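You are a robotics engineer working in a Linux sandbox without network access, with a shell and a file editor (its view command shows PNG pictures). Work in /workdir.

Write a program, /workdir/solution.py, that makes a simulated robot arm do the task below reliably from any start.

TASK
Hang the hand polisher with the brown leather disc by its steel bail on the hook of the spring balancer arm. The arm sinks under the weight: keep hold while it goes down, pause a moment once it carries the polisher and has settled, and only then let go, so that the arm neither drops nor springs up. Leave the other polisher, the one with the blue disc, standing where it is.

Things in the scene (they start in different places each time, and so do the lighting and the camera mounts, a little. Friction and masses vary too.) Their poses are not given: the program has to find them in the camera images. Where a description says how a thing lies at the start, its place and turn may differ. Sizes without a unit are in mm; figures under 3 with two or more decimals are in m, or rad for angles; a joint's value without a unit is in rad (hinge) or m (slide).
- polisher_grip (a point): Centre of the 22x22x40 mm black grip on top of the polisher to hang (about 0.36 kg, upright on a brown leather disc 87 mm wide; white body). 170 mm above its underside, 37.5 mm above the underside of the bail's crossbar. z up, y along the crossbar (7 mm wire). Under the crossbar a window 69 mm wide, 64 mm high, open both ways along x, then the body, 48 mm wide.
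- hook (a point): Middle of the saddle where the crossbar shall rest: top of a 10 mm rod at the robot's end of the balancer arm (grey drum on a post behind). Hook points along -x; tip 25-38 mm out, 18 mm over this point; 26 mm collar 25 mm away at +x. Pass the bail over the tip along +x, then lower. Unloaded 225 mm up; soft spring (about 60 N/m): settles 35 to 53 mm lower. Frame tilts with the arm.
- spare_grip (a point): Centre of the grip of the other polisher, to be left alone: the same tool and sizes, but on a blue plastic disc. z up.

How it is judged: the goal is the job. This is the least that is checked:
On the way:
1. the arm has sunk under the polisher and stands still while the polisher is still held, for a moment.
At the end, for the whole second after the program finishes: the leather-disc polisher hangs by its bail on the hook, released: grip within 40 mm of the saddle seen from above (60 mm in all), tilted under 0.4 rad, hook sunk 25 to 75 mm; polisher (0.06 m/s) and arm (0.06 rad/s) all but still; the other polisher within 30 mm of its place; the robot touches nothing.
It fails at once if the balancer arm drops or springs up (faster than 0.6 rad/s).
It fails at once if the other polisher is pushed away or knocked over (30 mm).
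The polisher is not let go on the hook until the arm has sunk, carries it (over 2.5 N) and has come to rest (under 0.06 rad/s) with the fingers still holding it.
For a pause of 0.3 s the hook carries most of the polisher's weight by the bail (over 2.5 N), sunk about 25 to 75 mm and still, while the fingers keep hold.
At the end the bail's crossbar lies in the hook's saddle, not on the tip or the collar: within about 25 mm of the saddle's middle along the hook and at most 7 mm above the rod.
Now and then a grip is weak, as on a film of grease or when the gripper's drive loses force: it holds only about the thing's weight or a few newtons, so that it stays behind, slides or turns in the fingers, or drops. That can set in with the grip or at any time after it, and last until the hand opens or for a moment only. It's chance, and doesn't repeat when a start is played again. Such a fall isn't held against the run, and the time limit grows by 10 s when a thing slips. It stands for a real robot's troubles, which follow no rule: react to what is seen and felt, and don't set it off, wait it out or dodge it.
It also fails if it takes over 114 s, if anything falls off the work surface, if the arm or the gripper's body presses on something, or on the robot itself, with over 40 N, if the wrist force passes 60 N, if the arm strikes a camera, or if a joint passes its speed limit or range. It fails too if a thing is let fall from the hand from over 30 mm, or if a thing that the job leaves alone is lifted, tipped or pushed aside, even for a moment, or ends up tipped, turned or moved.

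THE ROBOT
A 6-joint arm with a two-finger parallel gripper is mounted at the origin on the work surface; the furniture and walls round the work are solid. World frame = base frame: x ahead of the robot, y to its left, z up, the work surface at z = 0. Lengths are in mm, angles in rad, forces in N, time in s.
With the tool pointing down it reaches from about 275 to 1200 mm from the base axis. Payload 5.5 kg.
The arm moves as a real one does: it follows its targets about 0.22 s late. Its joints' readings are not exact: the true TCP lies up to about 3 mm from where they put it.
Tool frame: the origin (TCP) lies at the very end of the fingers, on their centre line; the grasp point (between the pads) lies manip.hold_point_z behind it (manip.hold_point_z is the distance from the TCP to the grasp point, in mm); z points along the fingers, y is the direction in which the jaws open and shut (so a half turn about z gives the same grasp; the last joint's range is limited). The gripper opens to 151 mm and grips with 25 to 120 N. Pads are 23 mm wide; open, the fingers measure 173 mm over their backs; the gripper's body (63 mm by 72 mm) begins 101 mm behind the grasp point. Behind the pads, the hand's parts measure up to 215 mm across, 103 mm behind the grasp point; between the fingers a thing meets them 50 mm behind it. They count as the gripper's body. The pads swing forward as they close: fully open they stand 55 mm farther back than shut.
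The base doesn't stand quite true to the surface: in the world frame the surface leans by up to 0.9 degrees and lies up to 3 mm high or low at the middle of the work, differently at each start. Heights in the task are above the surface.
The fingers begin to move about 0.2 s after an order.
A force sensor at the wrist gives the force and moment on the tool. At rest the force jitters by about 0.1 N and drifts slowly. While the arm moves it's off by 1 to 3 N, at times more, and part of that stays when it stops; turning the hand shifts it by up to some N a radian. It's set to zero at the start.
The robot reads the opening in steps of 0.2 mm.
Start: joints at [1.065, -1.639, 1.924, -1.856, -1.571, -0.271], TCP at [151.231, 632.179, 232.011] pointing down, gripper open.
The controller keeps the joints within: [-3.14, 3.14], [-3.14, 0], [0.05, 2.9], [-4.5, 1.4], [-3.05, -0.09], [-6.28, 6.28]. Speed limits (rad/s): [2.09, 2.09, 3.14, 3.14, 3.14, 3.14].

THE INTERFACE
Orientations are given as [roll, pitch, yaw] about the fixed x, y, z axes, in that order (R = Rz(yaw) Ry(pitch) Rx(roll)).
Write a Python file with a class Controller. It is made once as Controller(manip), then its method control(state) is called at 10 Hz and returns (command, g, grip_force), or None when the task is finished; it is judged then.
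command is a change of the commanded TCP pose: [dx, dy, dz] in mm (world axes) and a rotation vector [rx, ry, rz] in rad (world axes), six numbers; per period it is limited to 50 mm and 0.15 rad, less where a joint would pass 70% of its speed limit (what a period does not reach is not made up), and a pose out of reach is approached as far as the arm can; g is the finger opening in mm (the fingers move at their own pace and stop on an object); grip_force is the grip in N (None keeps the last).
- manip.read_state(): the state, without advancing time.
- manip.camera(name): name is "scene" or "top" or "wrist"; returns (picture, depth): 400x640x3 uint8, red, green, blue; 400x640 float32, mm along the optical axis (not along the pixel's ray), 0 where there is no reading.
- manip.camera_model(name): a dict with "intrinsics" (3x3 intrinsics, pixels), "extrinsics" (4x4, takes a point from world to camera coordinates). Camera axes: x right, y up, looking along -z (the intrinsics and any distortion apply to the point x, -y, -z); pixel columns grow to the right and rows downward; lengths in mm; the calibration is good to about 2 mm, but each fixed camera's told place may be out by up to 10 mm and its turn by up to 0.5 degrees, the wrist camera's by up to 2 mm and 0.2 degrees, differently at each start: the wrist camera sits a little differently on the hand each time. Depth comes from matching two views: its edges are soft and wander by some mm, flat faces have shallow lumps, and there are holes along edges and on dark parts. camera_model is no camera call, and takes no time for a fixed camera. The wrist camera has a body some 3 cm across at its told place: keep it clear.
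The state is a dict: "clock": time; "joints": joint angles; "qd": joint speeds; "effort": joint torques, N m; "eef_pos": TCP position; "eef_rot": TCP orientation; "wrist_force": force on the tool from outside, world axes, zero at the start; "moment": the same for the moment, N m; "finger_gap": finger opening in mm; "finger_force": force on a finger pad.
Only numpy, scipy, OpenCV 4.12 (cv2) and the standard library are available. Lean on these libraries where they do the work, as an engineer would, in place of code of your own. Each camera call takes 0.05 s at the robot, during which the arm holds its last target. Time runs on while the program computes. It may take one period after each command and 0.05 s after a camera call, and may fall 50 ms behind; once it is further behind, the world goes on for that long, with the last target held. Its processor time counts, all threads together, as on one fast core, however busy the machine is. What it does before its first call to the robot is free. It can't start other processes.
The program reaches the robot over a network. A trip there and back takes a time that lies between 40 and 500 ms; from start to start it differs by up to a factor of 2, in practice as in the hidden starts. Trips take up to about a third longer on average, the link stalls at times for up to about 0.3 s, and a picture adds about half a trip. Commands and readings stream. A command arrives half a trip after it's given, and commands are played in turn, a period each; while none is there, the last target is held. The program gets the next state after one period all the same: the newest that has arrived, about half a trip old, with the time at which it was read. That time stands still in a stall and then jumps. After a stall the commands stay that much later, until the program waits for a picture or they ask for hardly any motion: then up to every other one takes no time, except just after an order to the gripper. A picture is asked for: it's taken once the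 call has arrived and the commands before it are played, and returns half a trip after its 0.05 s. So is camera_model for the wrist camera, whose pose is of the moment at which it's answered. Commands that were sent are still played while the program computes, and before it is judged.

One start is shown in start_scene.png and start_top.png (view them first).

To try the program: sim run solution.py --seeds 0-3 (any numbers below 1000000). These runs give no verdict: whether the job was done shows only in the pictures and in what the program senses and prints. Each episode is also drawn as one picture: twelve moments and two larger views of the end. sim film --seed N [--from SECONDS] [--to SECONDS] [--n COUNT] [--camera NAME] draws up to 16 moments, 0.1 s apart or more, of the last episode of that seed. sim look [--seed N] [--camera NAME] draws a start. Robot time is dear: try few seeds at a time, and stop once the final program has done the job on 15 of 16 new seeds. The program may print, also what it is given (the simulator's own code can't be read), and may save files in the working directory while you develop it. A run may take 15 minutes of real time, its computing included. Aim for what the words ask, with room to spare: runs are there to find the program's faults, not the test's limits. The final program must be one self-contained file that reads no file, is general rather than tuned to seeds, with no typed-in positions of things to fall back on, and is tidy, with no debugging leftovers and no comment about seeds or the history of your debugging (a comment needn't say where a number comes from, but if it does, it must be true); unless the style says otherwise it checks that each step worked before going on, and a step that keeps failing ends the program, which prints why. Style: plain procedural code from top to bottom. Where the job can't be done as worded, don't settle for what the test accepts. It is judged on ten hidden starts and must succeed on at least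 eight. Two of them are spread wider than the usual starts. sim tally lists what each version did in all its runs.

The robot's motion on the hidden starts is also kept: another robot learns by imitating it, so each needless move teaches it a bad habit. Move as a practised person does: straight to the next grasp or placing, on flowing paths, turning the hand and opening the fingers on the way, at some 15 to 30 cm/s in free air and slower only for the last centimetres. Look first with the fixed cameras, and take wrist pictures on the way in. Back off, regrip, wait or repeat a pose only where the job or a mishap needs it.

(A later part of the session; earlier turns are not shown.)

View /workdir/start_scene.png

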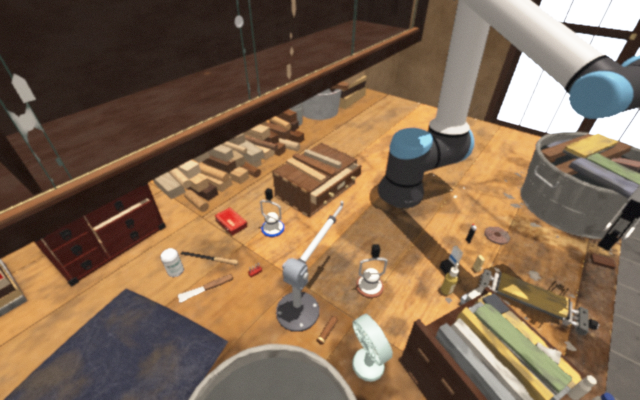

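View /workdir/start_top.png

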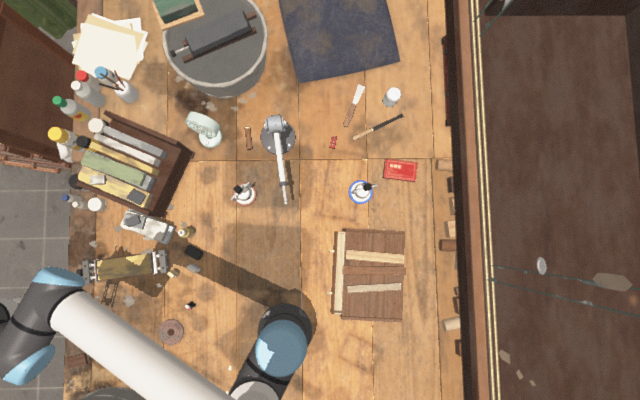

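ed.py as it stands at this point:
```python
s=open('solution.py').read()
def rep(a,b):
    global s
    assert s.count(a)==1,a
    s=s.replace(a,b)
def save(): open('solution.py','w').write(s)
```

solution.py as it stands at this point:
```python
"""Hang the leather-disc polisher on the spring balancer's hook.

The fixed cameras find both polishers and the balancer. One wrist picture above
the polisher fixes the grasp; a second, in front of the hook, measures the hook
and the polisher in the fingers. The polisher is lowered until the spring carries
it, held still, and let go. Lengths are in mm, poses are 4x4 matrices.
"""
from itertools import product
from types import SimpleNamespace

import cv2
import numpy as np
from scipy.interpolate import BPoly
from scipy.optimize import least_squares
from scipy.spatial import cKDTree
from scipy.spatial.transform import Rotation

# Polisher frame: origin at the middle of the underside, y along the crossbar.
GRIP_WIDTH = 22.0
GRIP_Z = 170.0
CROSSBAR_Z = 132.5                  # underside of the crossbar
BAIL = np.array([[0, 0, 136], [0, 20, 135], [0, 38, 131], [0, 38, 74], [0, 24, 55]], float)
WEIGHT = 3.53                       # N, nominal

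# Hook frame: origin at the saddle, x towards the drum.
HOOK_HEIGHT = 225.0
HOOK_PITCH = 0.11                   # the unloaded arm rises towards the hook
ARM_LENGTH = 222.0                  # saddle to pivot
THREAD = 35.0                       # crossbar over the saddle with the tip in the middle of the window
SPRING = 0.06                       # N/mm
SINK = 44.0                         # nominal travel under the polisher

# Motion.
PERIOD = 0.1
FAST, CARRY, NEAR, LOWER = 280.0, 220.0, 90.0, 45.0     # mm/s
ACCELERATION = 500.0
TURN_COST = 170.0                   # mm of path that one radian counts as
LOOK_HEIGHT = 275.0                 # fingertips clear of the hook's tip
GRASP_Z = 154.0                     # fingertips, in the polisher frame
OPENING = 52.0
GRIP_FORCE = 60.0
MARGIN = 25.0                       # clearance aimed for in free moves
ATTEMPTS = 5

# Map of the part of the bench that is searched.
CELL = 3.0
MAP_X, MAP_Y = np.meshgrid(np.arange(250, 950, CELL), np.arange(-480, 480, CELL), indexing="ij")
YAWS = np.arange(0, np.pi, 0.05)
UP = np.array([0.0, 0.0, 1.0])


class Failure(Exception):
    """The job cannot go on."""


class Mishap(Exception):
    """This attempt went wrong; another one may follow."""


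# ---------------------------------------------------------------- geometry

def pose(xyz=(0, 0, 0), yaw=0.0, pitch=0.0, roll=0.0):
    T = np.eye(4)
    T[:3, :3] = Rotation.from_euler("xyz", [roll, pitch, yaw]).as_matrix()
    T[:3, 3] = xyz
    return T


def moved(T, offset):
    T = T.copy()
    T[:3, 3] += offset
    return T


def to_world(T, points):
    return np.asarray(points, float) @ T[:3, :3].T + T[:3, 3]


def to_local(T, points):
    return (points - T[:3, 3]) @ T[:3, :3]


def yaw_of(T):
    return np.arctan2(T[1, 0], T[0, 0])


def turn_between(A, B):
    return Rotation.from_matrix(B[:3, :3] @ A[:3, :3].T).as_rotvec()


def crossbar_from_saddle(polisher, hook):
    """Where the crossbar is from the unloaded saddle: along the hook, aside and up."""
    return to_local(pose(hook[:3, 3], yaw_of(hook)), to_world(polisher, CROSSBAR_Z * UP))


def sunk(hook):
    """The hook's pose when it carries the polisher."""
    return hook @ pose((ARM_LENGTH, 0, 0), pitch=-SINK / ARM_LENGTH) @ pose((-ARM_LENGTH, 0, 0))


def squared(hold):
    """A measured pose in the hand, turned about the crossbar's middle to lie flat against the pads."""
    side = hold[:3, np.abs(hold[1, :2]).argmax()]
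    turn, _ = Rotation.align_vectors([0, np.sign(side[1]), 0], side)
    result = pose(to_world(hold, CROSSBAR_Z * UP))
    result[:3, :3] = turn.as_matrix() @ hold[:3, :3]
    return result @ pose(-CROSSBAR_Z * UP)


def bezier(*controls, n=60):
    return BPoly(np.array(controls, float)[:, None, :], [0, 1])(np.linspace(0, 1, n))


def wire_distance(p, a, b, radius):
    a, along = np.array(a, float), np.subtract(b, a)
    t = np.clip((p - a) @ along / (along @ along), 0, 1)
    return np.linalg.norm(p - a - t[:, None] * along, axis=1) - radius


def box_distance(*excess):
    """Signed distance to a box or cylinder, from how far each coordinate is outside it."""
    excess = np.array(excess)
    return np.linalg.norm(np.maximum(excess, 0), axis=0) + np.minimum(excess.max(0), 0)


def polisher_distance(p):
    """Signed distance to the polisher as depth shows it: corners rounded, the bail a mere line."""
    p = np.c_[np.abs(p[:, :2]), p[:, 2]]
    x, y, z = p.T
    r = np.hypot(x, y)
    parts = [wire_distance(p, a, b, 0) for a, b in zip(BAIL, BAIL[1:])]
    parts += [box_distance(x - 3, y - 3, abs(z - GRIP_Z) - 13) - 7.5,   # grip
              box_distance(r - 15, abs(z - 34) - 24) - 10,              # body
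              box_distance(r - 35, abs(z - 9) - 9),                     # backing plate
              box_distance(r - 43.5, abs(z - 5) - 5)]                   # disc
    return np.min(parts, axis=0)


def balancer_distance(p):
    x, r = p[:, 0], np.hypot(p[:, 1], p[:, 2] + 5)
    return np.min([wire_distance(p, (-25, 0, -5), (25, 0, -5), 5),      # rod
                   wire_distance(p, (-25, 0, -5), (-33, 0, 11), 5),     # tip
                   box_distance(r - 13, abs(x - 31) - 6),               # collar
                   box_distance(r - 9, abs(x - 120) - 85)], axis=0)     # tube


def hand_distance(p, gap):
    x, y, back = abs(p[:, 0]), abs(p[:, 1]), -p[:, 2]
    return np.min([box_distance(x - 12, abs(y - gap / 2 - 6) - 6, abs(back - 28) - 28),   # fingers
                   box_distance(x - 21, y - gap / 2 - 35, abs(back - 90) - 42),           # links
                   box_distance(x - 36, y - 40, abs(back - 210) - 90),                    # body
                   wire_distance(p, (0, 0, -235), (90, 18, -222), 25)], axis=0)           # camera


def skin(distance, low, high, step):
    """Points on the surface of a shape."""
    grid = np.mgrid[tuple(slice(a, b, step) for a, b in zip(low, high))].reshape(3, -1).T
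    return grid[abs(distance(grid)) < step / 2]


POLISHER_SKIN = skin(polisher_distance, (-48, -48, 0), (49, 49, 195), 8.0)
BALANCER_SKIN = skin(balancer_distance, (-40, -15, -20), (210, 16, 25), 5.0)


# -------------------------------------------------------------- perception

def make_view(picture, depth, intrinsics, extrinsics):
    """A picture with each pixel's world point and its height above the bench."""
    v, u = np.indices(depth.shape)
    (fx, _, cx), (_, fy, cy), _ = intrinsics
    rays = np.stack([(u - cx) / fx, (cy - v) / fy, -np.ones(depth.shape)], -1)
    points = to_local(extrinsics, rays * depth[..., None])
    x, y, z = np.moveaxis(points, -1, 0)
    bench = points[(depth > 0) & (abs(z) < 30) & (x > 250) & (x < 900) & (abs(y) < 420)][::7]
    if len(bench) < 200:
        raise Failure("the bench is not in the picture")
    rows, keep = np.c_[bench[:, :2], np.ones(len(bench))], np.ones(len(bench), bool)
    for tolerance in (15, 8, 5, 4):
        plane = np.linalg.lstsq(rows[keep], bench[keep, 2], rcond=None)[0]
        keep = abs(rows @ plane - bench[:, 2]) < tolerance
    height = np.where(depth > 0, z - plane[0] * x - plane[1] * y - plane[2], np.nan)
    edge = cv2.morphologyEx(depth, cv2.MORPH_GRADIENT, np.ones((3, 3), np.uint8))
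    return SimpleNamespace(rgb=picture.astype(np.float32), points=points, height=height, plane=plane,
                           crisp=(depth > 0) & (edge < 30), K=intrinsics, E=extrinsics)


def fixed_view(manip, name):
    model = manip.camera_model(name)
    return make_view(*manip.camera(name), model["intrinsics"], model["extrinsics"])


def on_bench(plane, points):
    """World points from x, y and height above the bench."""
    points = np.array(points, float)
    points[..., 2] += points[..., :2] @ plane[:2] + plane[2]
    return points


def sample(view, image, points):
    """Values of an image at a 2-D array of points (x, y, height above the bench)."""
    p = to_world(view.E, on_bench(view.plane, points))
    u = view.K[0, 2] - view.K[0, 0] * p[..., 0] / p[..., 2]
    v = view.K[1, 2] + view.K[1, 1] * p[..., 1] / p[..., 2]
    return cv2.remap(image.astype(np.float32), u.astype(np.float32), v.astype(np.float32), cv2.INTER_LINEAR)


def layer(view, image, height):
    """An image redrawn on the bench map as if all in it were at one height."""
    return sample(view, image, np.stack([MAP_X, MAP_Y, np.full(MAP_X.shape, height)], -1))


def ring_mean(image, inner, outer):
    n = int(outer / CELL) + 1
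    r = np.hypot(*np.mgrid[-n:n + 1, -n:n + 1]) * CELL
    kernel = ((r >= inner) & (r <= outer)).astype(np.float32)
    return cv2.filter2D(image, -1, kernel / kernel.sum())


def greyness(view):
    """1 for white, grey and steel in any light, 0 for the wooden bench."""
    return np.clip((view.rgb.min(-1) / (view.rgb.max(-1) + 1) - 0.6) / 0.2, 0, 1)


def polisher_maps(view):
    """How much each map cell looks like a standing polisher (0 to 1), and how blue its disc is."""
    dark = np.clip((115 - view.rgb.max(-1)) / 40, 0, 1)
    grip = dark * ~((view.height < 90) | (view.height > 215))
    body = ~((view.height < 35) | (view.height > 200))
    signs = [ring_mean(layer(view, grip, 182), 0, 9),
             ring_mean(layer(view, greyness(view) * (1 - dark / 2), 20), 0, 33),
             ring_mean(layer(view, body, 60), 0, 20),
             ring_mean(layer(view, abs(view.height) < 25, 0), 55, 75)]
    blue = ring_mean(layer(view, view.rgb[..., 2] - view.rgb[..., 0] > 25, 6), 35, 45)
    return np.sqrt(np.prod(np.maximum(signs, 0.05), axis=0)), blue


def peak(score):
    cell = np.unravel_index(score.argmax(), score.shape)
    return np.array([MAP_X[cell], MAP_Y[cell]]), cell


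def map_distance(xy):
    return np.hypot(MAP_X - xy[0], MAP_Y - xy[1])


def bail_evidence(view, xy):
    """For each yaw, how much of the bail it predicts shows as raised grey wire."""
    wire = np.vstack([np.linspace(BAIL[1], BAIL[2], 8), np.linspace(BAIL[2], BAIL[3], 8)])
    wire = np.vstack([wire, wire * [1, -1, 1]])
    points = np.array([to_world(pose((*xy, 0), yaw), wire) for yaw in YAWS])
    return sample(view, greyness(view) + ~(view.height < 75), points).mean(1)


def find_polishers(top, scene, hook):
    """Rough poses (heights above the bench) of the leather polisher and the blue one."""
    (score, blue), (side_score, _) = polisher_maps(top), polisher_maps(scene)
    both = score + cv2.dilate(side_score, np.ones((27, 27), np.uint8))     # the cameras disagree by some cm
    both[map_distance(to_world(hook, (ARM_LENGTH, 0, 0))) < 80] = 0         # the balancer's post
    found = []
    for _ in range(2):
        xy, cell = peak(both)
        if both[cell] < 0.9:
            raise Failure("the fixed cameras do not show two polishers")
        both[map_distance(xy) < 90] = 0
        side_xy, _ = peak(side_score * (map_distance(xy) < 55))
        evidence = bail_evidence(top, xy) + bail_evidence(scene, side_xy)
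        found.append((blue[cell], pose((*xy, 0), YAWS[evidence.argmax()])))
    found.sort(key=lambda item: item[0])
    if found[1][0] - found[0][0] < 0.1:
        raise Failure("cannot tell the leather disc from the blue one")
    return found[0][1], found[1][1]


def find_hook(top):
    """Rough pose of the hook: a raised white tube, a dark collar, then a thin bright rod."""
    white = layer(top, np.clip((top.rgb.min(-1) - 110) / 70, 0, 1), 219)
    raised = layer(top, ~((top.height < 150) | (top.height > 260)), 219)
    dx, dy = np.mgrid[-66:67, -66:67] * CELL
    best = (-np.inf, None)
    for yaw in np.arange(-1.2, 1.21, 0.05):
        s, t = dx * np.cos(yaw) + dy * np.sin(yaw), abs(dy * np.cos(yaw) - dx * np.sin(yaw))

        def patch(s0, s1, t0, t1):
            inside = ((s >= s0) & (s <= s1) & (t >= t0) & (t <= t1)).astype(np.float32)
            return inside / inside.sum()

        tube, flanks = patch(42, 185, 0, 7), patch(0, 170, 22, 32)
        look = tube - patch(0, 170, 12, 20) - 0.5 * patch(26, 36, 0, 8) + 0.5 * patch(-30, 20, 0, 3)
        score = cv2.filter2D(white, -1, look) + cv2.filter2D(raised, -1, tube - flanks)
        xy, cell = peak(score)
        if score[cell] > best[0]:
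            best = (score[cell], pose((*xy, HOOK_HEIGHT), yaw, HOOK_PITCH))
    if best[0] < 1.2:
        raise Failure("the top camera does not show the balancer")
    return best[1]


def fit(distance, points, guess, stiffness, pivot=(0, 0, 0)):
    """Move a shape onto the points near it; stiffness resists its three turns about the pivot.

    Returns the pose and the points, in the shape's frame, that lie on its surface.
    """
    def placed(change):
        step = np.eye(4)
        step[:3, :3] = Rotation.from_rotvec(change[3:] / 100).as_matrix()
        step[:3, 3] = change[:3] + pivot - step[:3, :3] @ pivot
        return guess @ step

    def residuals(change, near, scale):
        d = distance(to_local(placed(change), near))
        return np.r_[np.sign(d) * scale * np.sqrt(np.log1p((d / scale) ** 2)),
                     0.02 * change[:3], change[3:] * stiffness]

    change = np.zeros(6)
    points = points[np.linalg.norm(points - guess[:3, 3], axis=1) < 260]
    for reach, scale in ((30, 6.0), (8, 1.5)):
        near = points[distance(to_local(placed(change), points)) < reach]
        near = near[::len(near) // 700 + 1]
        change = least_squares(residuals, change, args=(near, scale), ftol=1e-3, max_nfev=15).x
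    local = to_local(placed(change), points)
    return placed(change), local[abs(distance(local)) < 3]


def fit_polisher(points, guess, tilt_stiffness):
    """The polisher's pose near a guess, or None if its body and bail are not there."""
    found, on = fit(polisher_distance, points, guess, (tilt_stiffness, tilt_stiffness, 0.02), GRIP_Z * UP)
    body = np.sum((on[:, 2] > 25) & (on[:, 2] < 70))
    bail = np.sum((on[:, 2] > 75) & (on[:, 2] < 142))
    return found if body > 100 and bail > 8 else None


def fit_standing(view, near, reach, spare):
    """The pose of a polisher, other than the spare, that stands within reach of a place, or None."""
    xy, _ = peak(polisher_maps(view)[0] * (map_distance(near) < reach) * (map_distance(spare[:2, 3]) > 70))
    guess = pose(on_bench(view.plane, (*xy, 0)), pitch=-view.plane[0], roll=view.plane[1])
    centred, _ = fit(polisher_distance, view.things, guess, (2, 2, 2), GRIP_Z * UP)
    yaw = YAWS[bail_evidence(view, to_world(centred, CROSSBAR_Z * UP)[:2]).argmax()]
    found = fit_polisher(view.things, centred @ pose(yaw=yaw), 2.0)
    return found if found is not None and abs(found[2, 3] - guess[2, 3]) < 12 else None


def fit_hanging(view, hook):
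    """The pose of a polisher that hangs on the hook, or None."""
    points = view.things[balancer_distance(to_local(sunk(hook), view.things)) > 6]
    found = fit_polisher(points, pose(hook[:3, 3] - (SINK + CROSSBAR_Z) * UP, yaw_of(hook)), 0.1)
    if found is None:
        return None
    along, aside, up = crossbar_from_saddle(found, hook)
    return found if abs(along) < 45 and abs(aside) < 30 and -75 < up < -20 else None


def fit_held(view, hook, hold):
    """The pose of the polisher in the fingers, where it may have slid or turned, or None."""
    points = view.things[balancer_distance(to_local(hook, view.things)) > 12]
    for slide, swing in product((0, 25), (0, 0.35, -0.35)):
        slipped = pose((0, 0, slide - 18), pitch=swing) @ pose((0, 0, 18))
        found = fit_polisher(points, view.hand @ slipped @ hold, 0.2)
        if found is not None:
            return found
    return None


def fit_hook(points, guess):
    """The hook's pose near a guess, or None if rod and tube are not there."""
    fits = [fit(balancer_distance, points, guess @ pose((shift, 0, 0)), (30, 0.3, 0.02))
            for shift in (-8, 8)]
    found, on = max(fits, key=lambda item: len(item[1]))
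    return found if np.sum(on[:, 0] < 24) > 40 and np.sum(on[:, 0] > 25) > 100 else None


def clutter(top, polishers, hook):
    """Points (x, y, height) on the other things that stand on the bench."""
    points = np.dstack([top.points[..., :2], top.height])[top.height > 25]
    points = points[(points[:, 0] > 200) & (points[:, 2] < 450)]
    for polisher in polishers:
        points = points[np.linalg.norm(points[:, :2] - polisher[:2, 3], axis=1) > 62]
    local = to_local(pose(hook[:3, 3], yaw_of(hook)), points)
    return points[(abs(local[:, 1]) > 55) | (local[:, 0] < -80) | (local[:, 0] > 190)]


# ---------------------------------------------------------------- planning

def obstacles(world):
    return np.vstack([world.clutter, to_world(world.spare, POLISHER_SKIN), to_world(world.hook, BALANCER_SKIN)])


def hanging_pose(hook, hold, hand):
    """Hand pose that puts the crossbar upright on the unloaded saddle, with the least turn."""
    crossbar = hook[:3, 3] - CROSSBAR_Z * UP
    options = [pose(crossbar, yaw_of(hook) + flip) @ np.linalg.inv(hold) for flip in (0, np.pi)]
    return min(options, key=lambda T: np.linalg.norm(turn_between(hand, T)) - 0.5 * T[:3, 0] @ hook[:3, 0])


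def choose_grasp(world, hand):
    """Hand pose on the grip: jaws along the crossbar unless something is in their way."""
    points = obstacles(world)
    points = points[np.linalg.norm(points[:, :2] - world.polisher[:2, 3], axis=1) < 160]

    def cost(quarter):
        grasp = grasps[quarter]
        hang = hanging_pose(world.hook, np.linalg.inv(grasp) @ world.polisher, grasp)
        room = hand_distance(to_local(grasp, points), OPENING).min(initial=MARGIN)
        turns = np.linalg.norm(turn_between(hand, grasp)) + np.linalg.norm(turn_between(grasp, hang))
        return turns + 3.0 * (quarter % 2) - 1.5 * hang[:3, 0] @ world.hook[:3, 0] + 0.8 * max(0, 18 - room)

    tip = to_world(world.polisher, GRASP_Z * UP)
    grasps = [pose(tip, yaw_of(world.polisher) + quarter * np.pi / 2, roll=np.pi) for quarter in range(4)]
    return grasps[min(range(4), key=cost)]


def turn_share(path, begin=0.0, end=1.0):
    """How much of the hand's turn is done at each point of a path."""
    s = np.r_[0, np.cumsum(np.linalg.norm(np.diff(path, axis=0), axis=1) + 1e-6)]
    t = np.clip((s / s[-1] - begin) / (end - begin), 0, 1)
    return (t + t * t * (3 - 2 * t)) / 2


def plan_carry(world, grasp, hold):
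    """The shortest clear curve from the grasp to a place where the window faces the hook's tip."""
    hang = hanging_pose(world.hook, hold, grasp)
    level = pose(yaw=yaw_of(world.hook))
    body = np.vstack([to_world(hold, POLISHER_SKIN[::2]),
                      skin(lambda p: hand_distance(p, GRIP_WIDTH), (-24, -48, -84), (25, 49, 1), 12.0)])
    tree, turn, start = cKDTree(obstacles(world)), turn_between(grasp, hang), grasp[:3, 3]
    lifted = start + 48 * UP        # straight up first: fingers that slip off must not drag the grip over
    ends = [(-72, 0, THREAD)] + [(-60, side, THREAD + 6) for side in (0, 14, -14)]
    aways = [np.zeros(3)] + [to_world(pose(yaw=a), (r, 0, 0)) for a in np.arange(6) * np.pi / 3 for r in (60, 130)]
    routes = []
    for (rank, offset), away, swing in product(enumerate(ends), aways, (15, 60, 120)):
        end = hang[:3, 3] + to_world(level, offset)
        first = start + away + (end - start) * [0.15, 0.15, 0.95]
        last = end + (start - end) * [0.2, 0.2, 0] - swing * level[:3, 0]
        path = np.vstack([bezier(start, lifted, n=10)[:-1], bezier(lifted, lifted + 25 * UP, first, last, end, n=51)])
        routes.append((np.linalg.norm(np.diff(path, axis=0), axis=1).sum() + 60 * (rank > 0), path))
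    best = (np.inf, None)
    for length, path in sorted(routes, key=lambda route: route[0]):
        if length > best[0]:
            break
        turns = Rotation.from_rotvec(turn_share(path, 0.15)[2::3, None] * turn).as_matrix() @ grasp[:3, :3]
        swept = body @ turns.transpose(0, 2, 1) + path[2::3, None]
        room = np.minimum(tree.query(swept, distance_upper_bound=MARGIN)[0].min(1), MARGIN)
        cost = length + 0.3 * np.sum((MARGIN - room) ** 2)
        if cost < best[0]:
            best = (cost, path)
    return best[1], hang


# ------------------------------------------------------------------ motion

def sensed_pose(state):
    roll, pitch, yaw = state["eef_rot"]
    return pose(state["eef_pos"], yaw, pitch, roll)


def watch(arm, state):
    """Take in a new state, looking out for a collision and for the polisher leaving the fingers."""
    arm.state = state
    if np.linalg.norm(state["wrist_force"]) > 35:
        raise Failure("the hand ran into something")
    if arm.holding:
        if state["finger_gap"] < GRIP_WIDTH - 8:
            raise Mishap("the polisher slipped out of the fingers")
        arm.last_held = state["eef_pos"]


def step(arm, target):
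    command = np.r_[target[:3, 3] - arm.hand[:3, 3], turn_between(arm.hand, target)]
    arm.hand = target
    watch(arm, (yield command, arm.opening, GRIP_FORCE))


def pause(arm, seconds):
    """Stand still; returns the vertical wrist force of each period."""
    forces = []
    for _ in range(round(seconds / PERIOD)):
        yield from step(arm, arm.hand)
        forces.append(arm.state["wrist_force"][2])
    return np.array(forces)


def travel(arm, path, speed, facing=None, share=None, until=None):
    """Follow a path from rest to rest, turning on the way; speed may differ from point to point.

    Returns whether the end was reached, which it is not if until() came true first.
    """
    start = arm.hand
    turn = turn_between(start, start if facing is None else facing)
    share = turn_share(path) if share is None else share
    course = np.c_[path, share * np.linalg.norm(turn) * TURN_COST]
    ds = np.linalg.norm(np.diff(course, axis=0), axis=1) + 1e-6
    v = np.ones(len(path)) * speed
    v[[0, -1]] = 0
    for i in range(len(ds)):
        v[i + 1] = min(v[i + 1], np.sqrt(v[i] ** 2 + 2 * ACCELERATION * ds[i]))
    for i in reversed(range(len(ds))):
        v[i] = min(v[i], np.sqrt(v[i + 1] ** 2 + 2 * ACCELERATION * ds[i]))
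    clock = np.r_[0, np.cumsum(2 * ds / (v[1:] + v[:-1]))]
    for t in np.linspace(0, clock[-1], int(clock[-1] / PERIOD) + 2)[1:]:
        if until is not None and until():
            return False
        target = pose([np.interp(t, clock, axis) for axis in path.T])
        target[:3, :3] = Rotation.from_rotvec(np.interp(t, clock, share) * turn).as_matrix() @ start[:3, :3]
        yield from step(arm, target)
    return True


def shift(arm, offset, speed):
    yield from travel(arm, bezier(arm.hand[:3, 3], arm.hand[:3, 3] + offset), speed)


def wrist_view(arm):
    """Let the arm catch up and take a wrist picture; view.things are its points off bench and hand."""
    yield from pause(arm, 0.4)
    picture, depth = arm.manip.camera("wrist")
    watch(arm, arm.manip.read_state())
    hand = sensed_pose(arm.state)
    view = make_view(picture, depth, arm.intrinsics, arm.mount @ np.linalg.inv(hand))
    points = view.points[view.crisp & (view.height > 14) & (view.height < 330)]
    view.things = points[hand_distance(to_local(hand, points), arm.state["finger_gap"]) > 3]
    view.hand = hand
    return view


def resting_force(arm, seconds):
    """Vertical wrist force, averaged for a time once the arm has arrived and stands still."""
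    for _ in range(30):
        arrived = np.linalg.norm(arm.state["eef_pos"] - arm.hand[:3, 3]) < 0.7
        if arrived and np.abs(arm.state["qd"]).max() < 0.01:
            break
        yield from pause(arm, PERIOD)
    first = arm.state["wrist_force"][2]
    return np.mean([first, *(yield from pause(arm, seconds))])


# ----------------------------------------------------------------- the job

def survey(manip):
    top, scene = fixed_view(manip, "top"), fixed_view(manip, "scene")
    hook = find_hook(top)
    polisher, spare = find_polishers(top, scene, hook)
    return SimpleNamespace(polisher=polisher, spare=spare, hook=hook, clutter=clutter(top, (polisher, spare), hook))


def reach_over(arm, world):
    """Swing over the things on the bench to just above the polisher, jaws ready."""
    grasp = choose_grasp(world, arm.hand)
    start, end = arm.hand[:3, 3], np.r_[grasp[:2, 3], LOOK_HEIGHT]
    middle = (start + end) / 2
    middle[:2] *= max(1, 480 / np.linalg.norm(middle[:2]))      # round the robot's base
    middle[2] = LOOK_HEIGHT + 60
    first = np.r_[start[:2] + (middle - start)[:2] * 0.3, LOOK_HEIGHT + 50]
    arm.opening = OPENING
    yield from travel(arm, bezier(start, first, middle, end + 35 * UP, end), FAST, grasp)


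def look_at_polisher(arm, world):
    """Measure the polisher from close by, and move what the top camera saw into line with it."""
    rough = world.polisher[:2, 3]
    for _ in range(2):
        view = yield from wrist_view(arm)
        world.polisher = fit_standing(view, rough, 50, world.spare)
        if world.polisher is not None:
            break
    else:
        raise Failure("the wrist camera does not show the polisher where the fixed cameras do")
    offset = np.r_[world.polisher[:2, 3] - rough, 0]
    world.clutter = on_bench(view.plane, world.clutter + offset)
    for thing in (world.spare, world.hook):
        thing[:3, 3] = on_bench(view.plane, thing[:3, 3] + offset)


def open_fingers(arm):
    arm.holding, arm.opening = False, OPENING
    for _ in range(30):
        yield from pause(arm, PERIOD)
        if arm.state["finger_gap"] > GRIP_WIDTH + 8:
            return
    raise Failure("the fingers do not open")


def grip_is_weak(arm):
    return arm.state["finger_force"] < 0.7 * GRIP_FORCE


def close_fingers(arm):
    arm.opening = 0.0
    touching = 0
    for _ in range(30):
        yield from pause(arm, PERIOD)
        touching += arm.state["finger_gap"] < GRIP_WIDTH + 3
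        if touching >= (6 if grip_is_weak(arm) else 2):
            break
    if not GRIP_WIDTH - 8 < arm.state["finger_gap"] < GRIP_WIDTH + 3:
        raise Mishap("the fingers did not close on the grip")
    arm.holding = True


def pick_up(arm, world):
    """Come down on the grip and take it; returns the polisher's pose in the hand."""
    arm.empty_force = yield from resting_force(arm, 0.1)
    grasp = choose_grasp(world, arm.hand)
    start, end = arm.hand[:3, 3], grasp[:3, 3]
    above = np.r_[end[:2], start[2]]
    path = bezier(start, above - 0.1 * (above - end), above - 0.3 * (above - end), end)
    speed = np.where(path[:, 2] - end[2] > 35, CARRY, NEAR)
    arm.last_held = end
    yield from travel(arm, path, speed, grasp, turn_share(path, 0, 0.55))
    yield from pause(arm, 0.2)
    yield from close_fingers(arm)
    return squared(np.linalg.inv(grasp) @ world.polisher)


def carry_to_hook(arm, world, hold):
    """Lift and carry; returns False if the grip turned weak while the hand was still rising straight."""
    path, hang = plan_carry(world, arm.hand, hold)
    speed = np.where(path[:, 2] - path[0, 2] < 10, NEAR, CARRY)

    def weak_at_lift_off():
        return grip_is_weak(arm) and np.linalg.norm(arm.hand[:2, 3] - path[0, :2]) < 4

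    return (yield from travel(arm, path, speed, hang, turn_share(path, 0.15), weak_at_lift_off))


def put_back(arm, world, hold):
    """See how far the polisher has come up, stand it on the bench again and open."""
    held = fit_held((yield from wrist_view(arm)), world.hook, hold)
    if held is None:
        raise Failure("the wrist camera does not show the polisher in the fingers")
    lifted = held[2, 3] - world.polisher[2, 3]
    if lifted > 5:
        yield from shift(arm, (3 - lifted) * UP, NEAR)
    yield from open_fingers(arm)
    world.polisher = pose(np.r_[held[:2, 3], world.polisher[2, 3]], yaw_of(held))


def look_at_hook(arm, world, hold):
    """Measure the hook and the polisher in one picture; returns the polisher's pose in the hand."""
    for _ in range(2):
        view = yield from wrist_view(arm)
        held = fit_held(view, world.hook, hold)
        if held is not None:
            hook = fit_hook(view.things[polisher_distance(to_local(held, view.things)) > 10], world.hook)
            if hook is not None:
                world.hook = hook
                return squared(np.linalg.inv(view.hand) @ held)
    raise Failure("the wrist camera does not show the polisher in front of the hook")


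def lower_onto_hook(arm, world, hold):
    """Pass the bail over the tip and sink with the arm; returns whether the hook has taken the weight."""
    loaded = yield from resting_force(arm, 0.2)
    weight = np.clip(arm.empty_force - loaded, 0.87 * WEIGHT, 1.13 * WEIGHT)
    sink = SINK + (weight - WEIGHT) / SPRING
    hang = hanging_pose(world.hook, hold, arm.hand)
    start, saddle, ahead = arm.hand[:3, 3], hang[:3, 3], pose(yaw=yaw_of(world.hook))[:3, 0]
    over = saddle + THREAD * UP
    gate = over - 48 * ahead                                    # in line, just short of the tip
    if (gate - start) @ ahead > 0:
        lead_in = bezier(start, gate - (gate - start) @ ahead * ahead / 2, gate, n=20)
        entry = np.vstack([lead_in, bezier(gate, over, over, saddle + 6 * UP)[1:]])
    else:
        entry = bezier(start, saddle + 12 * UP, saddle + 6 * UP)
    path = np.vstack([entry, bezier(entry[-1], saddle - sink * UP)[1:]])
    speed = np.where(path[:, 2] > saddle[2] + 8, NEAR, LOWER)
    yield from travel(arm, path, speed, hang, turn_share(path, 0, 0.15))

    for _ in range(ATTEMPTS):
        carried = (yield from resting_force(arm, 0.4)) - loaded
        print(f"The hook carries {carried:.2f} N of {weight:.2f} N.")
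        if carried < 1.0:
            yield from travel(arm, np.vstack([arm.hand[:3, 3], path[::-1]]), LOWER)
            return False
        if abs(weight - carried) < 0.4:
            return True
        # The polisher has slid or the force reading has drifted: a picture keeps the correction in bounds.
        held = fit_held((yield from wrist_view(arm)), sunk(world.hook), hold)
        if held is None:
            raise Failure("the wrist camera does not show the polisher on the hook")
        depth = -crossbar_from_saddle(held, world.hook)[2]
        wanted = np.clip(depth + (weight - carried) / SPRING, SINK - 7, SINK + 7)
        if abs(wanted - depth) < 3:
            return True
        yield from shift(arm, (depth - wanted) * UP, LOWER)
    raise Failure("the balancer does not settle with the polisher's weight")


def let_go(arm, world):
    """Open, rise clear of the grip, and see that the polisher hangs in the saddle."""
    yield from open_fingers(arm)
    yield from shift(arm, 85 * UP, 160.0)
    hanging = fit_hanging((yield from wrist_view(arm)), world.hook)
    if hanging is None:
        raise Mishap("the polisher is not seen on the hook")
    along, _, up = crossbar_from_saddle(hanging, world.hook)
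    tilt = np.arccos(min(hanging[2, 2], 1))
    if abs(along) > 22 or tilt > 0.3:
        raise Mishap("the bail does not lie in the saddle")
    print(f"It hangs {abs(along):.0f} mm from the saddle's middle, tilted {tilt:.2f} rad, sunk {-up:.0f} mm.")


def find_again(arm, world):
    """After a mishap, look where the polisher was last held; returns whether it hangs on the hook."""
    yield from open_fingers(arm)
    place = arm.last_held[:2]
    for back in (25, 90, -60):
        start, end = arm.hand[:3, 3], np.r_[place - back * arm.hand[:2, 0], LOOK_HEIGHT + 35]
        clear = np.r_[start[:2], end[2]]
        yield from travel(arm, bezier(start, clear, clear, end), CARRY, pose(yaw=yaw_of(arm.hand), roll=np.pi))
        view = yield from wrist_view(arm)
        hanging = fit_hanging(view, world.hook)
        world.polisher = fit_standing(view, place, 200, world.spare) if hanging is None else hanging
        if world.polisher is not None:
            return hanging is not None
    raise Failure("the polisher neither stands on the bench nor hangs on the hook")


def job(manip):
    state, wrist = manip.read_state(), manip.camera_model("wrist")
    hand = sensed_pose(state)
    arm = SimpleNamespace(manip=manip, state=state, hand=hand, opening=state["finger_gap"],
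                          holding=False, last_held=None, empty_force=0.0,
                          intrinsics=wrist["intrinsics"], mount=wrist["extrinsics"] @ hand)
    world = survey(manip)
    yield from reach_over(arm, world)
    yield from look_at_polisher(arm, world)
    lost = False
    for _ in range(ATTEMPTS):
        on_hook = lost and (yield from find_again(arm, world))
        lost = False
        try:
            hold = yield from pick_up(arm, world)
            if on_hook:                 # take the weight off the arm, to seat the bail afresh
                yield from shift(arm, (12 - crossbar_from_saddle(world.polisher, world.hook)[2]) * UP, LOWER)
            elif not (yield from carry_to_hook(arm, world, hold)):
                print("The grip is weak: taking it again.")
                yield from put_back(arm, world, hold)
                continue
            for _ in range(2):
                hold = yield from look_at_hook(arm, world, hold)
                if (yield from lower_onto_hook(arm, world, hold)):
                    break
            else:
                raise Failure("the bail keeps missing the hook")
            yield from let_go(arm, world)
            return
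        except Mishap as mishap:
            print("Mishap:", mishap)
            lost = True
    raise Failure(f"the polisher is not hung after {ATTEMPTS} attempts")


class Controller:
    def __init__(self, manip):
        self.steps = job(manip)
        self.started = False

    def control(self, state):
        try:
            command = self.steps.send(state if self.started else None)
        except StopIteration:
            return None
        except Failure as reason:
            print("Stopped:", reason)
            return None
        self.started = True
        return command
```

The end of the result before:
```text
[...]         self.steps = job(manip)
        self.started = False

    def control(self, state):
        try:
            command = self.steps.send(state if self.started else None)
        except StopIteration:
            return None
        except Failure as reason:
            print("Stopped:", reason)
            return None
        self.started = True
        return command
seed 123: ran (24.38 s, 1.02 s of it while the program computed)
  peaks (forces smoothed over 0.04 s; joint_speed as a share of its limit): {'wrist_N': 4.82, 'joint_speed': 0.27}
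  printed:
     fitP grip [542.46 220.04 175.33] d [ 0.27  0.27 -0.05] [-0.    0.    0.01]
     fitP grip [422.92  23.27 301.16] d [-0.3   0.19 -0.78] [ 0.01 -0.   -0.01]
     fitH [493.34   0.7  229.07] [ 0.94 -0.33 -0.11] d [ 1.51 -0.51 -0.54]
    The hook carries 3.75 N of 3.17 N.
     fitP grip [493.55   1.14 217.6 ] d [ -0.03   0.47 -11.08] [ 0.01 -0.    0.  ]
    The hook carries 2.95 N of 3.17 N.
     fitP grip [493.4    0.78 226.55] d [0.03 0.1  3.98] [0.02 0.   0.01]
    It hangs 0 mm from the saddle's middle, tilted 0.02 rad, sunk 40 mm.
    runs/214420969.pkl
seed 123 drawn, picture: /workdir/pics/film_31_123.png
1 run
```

```bash
cd /workdir; python3 - <<'E'
from ed import *
rep('''def moved(T, offset):
    T = T.copy()
    T[:3, 3] += offset
    return T


''','')
save()
E
grep -n "moved" solution.py; sim run solution.py --seeds 5000-5007
```

```text
seed 5000: ran (23.61 s, 0.87 s of it while the program computed)
  peaks (forces smoothed over 0.04 s; joint_speed as a share of its limit): {'wrist_N': 4.67, 'joint_speed': 0.38}
  printed:
    The hook carries 3.36 N of 3.48 N.
    It hangs 0 mm from the saddle's middle, tilted 0.02 rad, sunk 47 mm.
seed 5001: ran (21.52 s, 0.88 s of it while the program computed)
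  peaks (forces smoothed over 0.04 s; joint_speed as a share of its limit): {'wrist_N': 6.46, 'joint_speed': 0.33}
  printed:
    The hook carries 3.40 N of 3.34 N.
    It hangs 0 mm from the saddle's middle, tilted 0.02 rad, sunk 42 mm.
seed 5002: ran (22.4 s, 0.88 s of it while the program computed)
  peaks (forces smoothed over 0.04 s; joint_speed as a share of its limit): {'wrist_N': 8.66, 'joint_speed': 0.37}
  printed:
    The hook carries 3.67 N of 3.78 N.
    It hangs 1 mm from the saddle's middle, tilted 0.01 rad, sunk 49 mm.
seed 5003: ran (21.5 s, 0.86 s of it while the program computed)
  peaks (forces smoothed over 0.04 s; joint_speed as a share of its limit): {'wrist_N': 8.78, 'joint_speed': 0.23}
  printed:
    The hook carries 3.25 N of 3.32 N.
    It hangs 1 mm from the saddle's middle, tilted 0.01 rad, sunk 41 mm.
seed 5004: ran (27.38 s, 1.09 s of it while the program computed)
  peaks (forces smoothed over 0.04 s; joint_speed as a share of its limit): {'wrist_N': 6.71, 'joint_speed': 0.25}
  printed:
    The grip is weak: taking it again.
    The grip is weak: taking it again.
    The hook carries 3.36 N of 3.32 N.
    It hangs 0 mm from the saddle's middle, tilted 0.01 rad, sunk 43 mm.
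seed 5005: ran (20.52 s, 0.86 s of it while the program computed)
  peaks (forces smoothed over 0.04 s; joint_speed as a share of its limit): {'wrist_N': 7.52, 'joint_speed': 0.29}
  printed:
    The hook carries 3.58 N of 3.67 N.
    It hangs 0 mm from the saddle's middle, tilted 0.01 rad, sunk 48 mm.
seed 5006: ran (29.34 s, 1.12 s of it while the program computed)
  peaks (forces smoothed over 0.04 s; joint_speed as a share of its limit): {'wrist_N': 7.37, 'joint_speed': 0.28}
  printed:
    Mishap: the polisher slipped out of the fingers
    The hook carries 3.60 N of 3.50 N.
    It hangs 0 mm from the saddle's middle, tilted 0.01 rad, sunk 43 mm.
seed 5007: ran (22.58 s, 0.93 s of it while the program computed)
  peaks (forces smoothed over 0.04 s; joint_speed as a share of its limit): {'wrist_N': 5.29, 'joint_speed': 0.32}
  printed:
    The hook carries 4.08 N of 3.99 N.
    It hangs 0 mm from the saddle's middle, tilted 0.01 rad, sunk 50 mm.
seed 5000 drawn, picture: /workdir/pics/film_39_5000.png
seed 5001 drawn, picture: /workdir/pics/film_39_5001.png
seed 5002 drawn, picture: /workdir/pics/film_39_5002.png
seed 5003 drawn, picture: /workdir/pics/film_39_5003.png
seed 5004 drawn, picture: /workdir/pics/film_39_5004.png
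seed 5005 drawn, picture: /workdir/pics/film_39_5005.png
seed 5006 drawn, picture: /workdir/pics/film_39_5006.png
seed 5007 drawn, picture: /workdir/pics/film_39_5007.png
8 run
```

View /workdir/pics/film_39_5004.png

View /workdir/pics/film_39_5006.png

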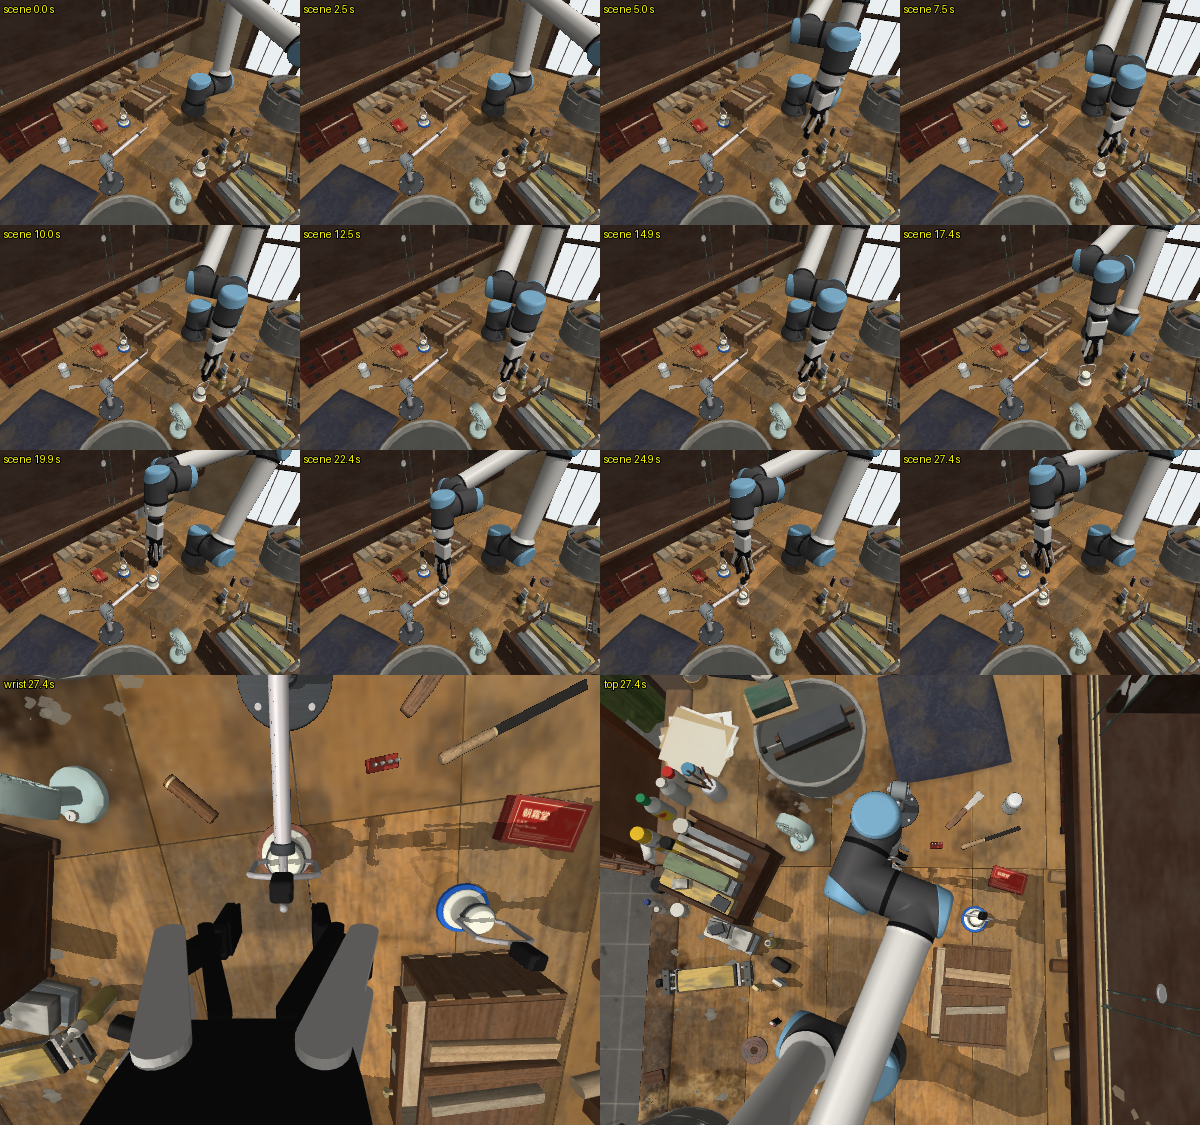

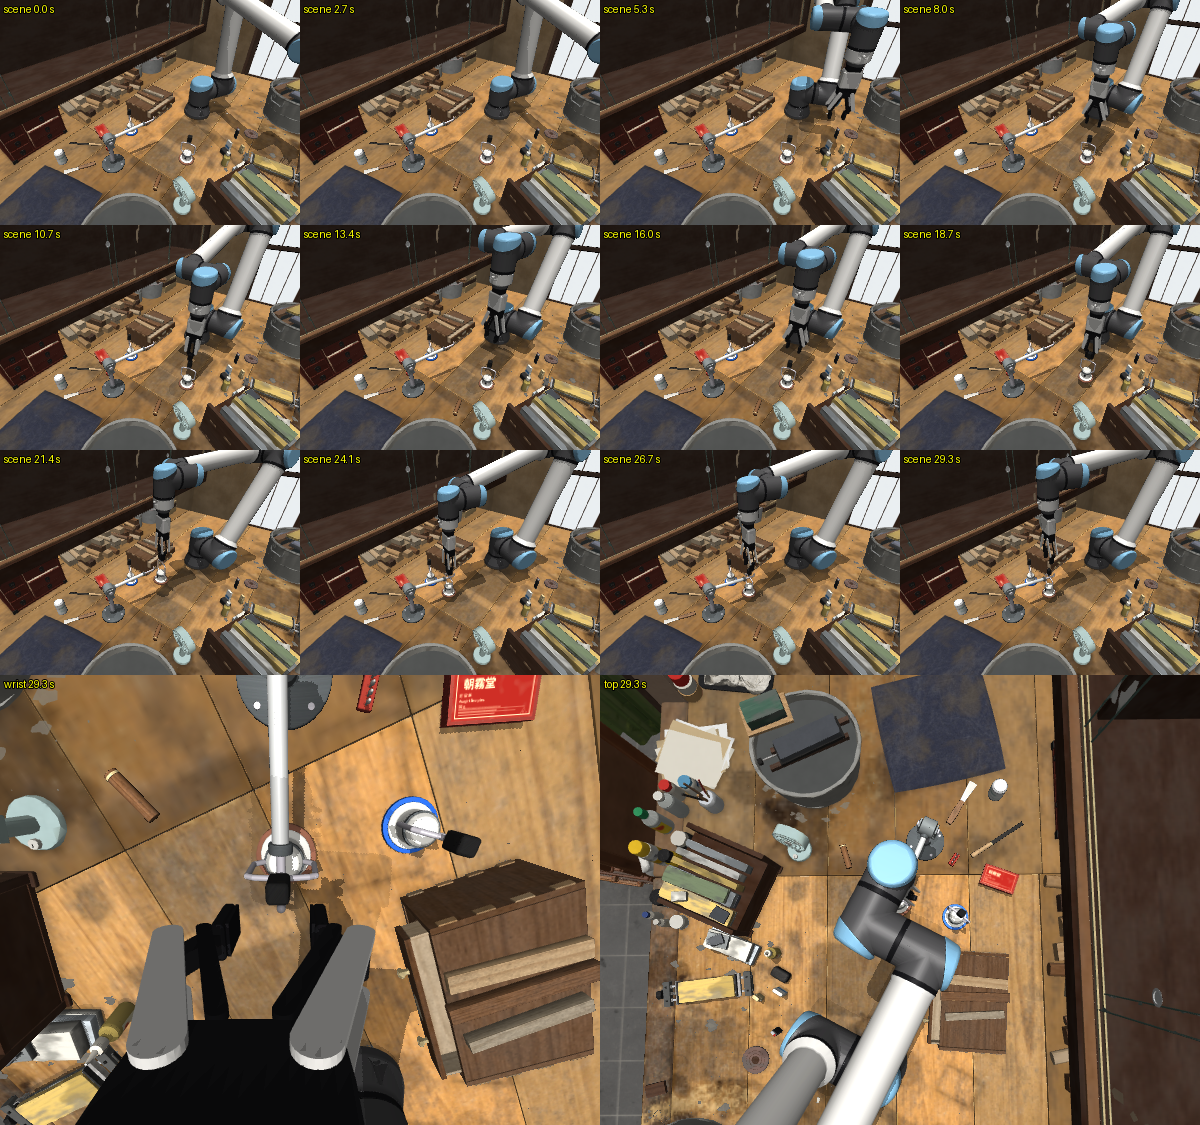

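```bash
cd /workdir; sim run solution.py --seeds 5008-5015; sim tally | tail -3
```

```text
seed 5008: ran (22.44 s, 0.79 s of it while the program computed)
  peaks (forces smoothed over 0.04 s; joint_speed as a share of its limit): {'wrist_N': 6.8, 'joint_speed': 0.3}
  printed:
    The hook carries 3.75 N of 3.66 N.
    It hangs 0 mm from the saddle's middle, tilted 0.01 rad, sunk 44 mm.
seed 5009: ran (22.57 s, 0.87 s of it while the program computed)
  peaks (forces smoothed over 0.04 s; joint_speed as a share of its limit): {'wrist_N': 9.83, 'joint_speed': 0.35}
  printed:
    The hook carries 3.92 N of 3.86 N.
    It hangs 1 mm from the saddle's middle, tilted 0.01 rad, sunk 50 mm.
seed 5010: ran (22.14 s, 0.9 s of it while the program computed)
  peaks (forces smoothed over 0.04 s; joint_speed as a share of its limit): {'wrist_N': 5.51, 'joint_speed': 0.39}
  printed:
    The hook carries 4.12 N of 3.92 N.
    It hangs 0 mm from the saddle's middle, tilted 0.01 rad, sunk 48 mm.
seed 5011: ran (21.22 s, 0.88 s of it while the program computed)
  peaks (forces smoothed over 0.04 s; joint_speed as a share of its limit): {'wrist_N': 7.09, 'joint_speed': 0.24}
  printed:
    The hook carries 3.40 N of 3.42 N.
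    It hangs 0 mm from the saddle's middle, tilted 0.01 rad, sunk 43 mm.
seed 5012: ran (22.52 s, 0.88 s of it while the program computed)
  peaks (forces smoothed over 0.04 s; joint_speed as a share of its limit): {'wrist_N': 5.34, 'joint_speed': 0.31}
  printed:
    The hook carries 3.55 N of 3.42 N.
    It hangs 0 mm from the saddle's middle, tilted 0.01 rad, sunk 40 mm.
seed 5013: ran (25.52 s, 0.92 s of it while the program computed)
  peaks (forces smoothed over 0.04 s; joint_speed as a share of its limit): {'wrist_N': 4.55, 'joint_speed': 0.32}
  printed:
    The grip is weak: taking it again.
    The hook carries 3.35 N of 3.50 N.
    It hangs 1 mm from the saddle's middle, tilted 0.01 rad, sunk 46 mm.
seed 5014: ran (20.77 s, 0.92 s of it while the program computed)
  peaks (forces smoothed over 0.04 s; joint_speed as a share of its limit): {'wrist_N': 8.33, 'joint_speed': 0.39}
  printed:
    The hook carries 3.47 N of 3.35 N.
    It hangs 0 mm from the saddle's middle, tilted 0.04 rad, sunk 39 mm.
seed 5015: ran (21.15 s, 0.88 s of it while the program computed)
  peaks (forces smoothed over 0.04 s; joint_speed as a share of its limit): {'wrist_N': 7.1, 'joint_speed': 0.25}
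  printed:
    The hook carries 3.95 N of 3.88 N.
    It hangs 0 mm from the saddle's middle, tilted 0.01 rad, sunk 52 mm.
seed 5008 drawn, picture: /workdir/pics/film_47_5008.png
seed 5009 drawn, picture: /workdir/pics/film_47_5009.png
seed 5010 drawn, picture: /workdir/pics/film_47_5010.png
seed 5011 drawn, picture: /workdir/pics/film_47_5011.png
seed 5012 drawn, picture: /workdir/pics/film_47_5012.png
seed 5013 drawn, picture: /workdir/pics/film_47_5013.png
seed 5014 drawn, picture: /workdir/pics/film_47_5014.png
seed 5015 drawn, picture: /workdir/pics/film_47_5015.png
8 run
version 10, inj_d.py: 1 runs, on seeds 122; peak wrist force 5 N, highest fall 1 mm, largest shift of a thing to be left alone 0 mm
version 11, inj_e.py: 1 runs, on seeds 123; peak wrist force 5 N, highest fall 0 mm, largest shift of a thing to be left alone 0 mm
version 12, solution.py as it stands: 16 runs, on seeds 5000-5015; peak wrist force 10 N, highest fall 0 mm, largest shift of a thing to be left alone 0 mm
```

```bash
cd /workdir; python3 -c "
import cv2,numpy as np,glob
fs=sorted(glob.glob('pics/film_*_50??.png'),key=lambda f:f[-8:])
c=[cv2.resize(cv2.imread(f)[675:1000,0:600],None,fx=.75,fy=.75) for f in fs]
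cv2.imwrite('pics/m.png',np.vstack([np.hstack(c[i:i+4]) for i in range(0,16,4)]))"
rm -f inj*.py dev.py; grep -n "print\|open(\|seed" solution.py
```

View /workdir/pics/m.png

```text
663:        print(f"The hook carries {carried:.2f} N of {weight:.2f} N.")
692:    print(f"It hangs {abs(along):.0f} mm from the saddle's middle, tilted {tilt:.2f} rad, sunk {-up:.0f} mm.")
729:                print("The grip is weak: taking it again.")
741:            print("Mishap:", mishap)
757:            print("Stopped:", reason)
```

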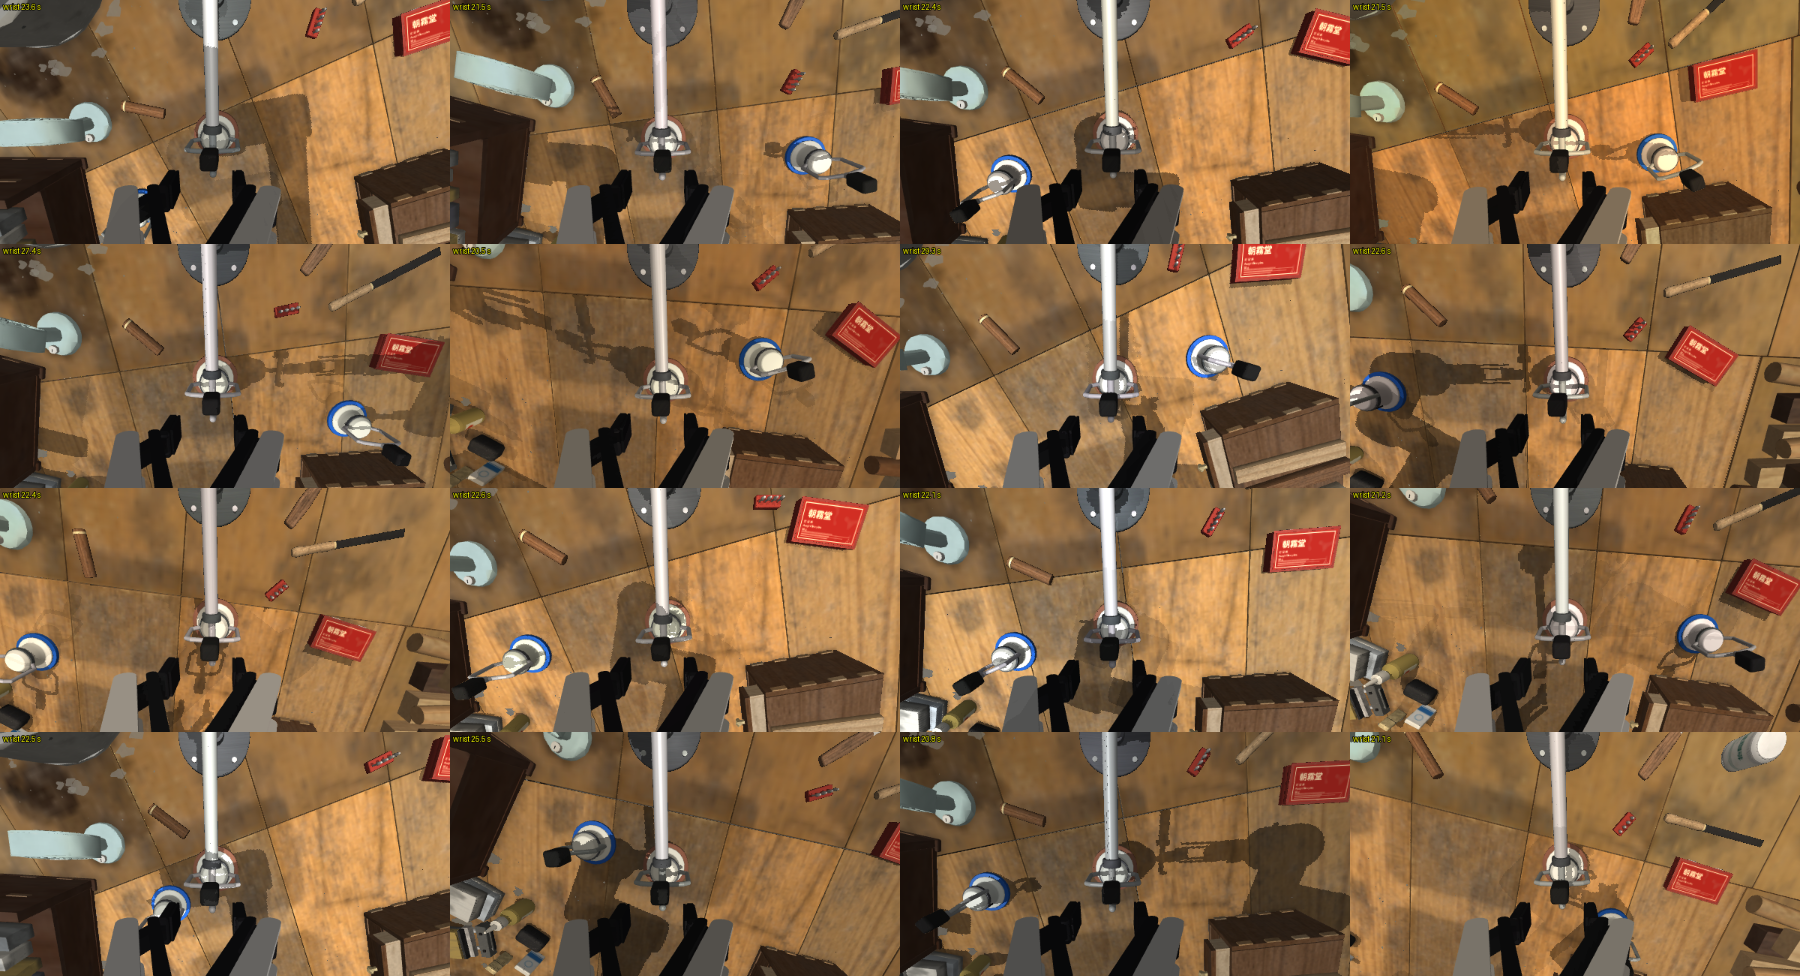

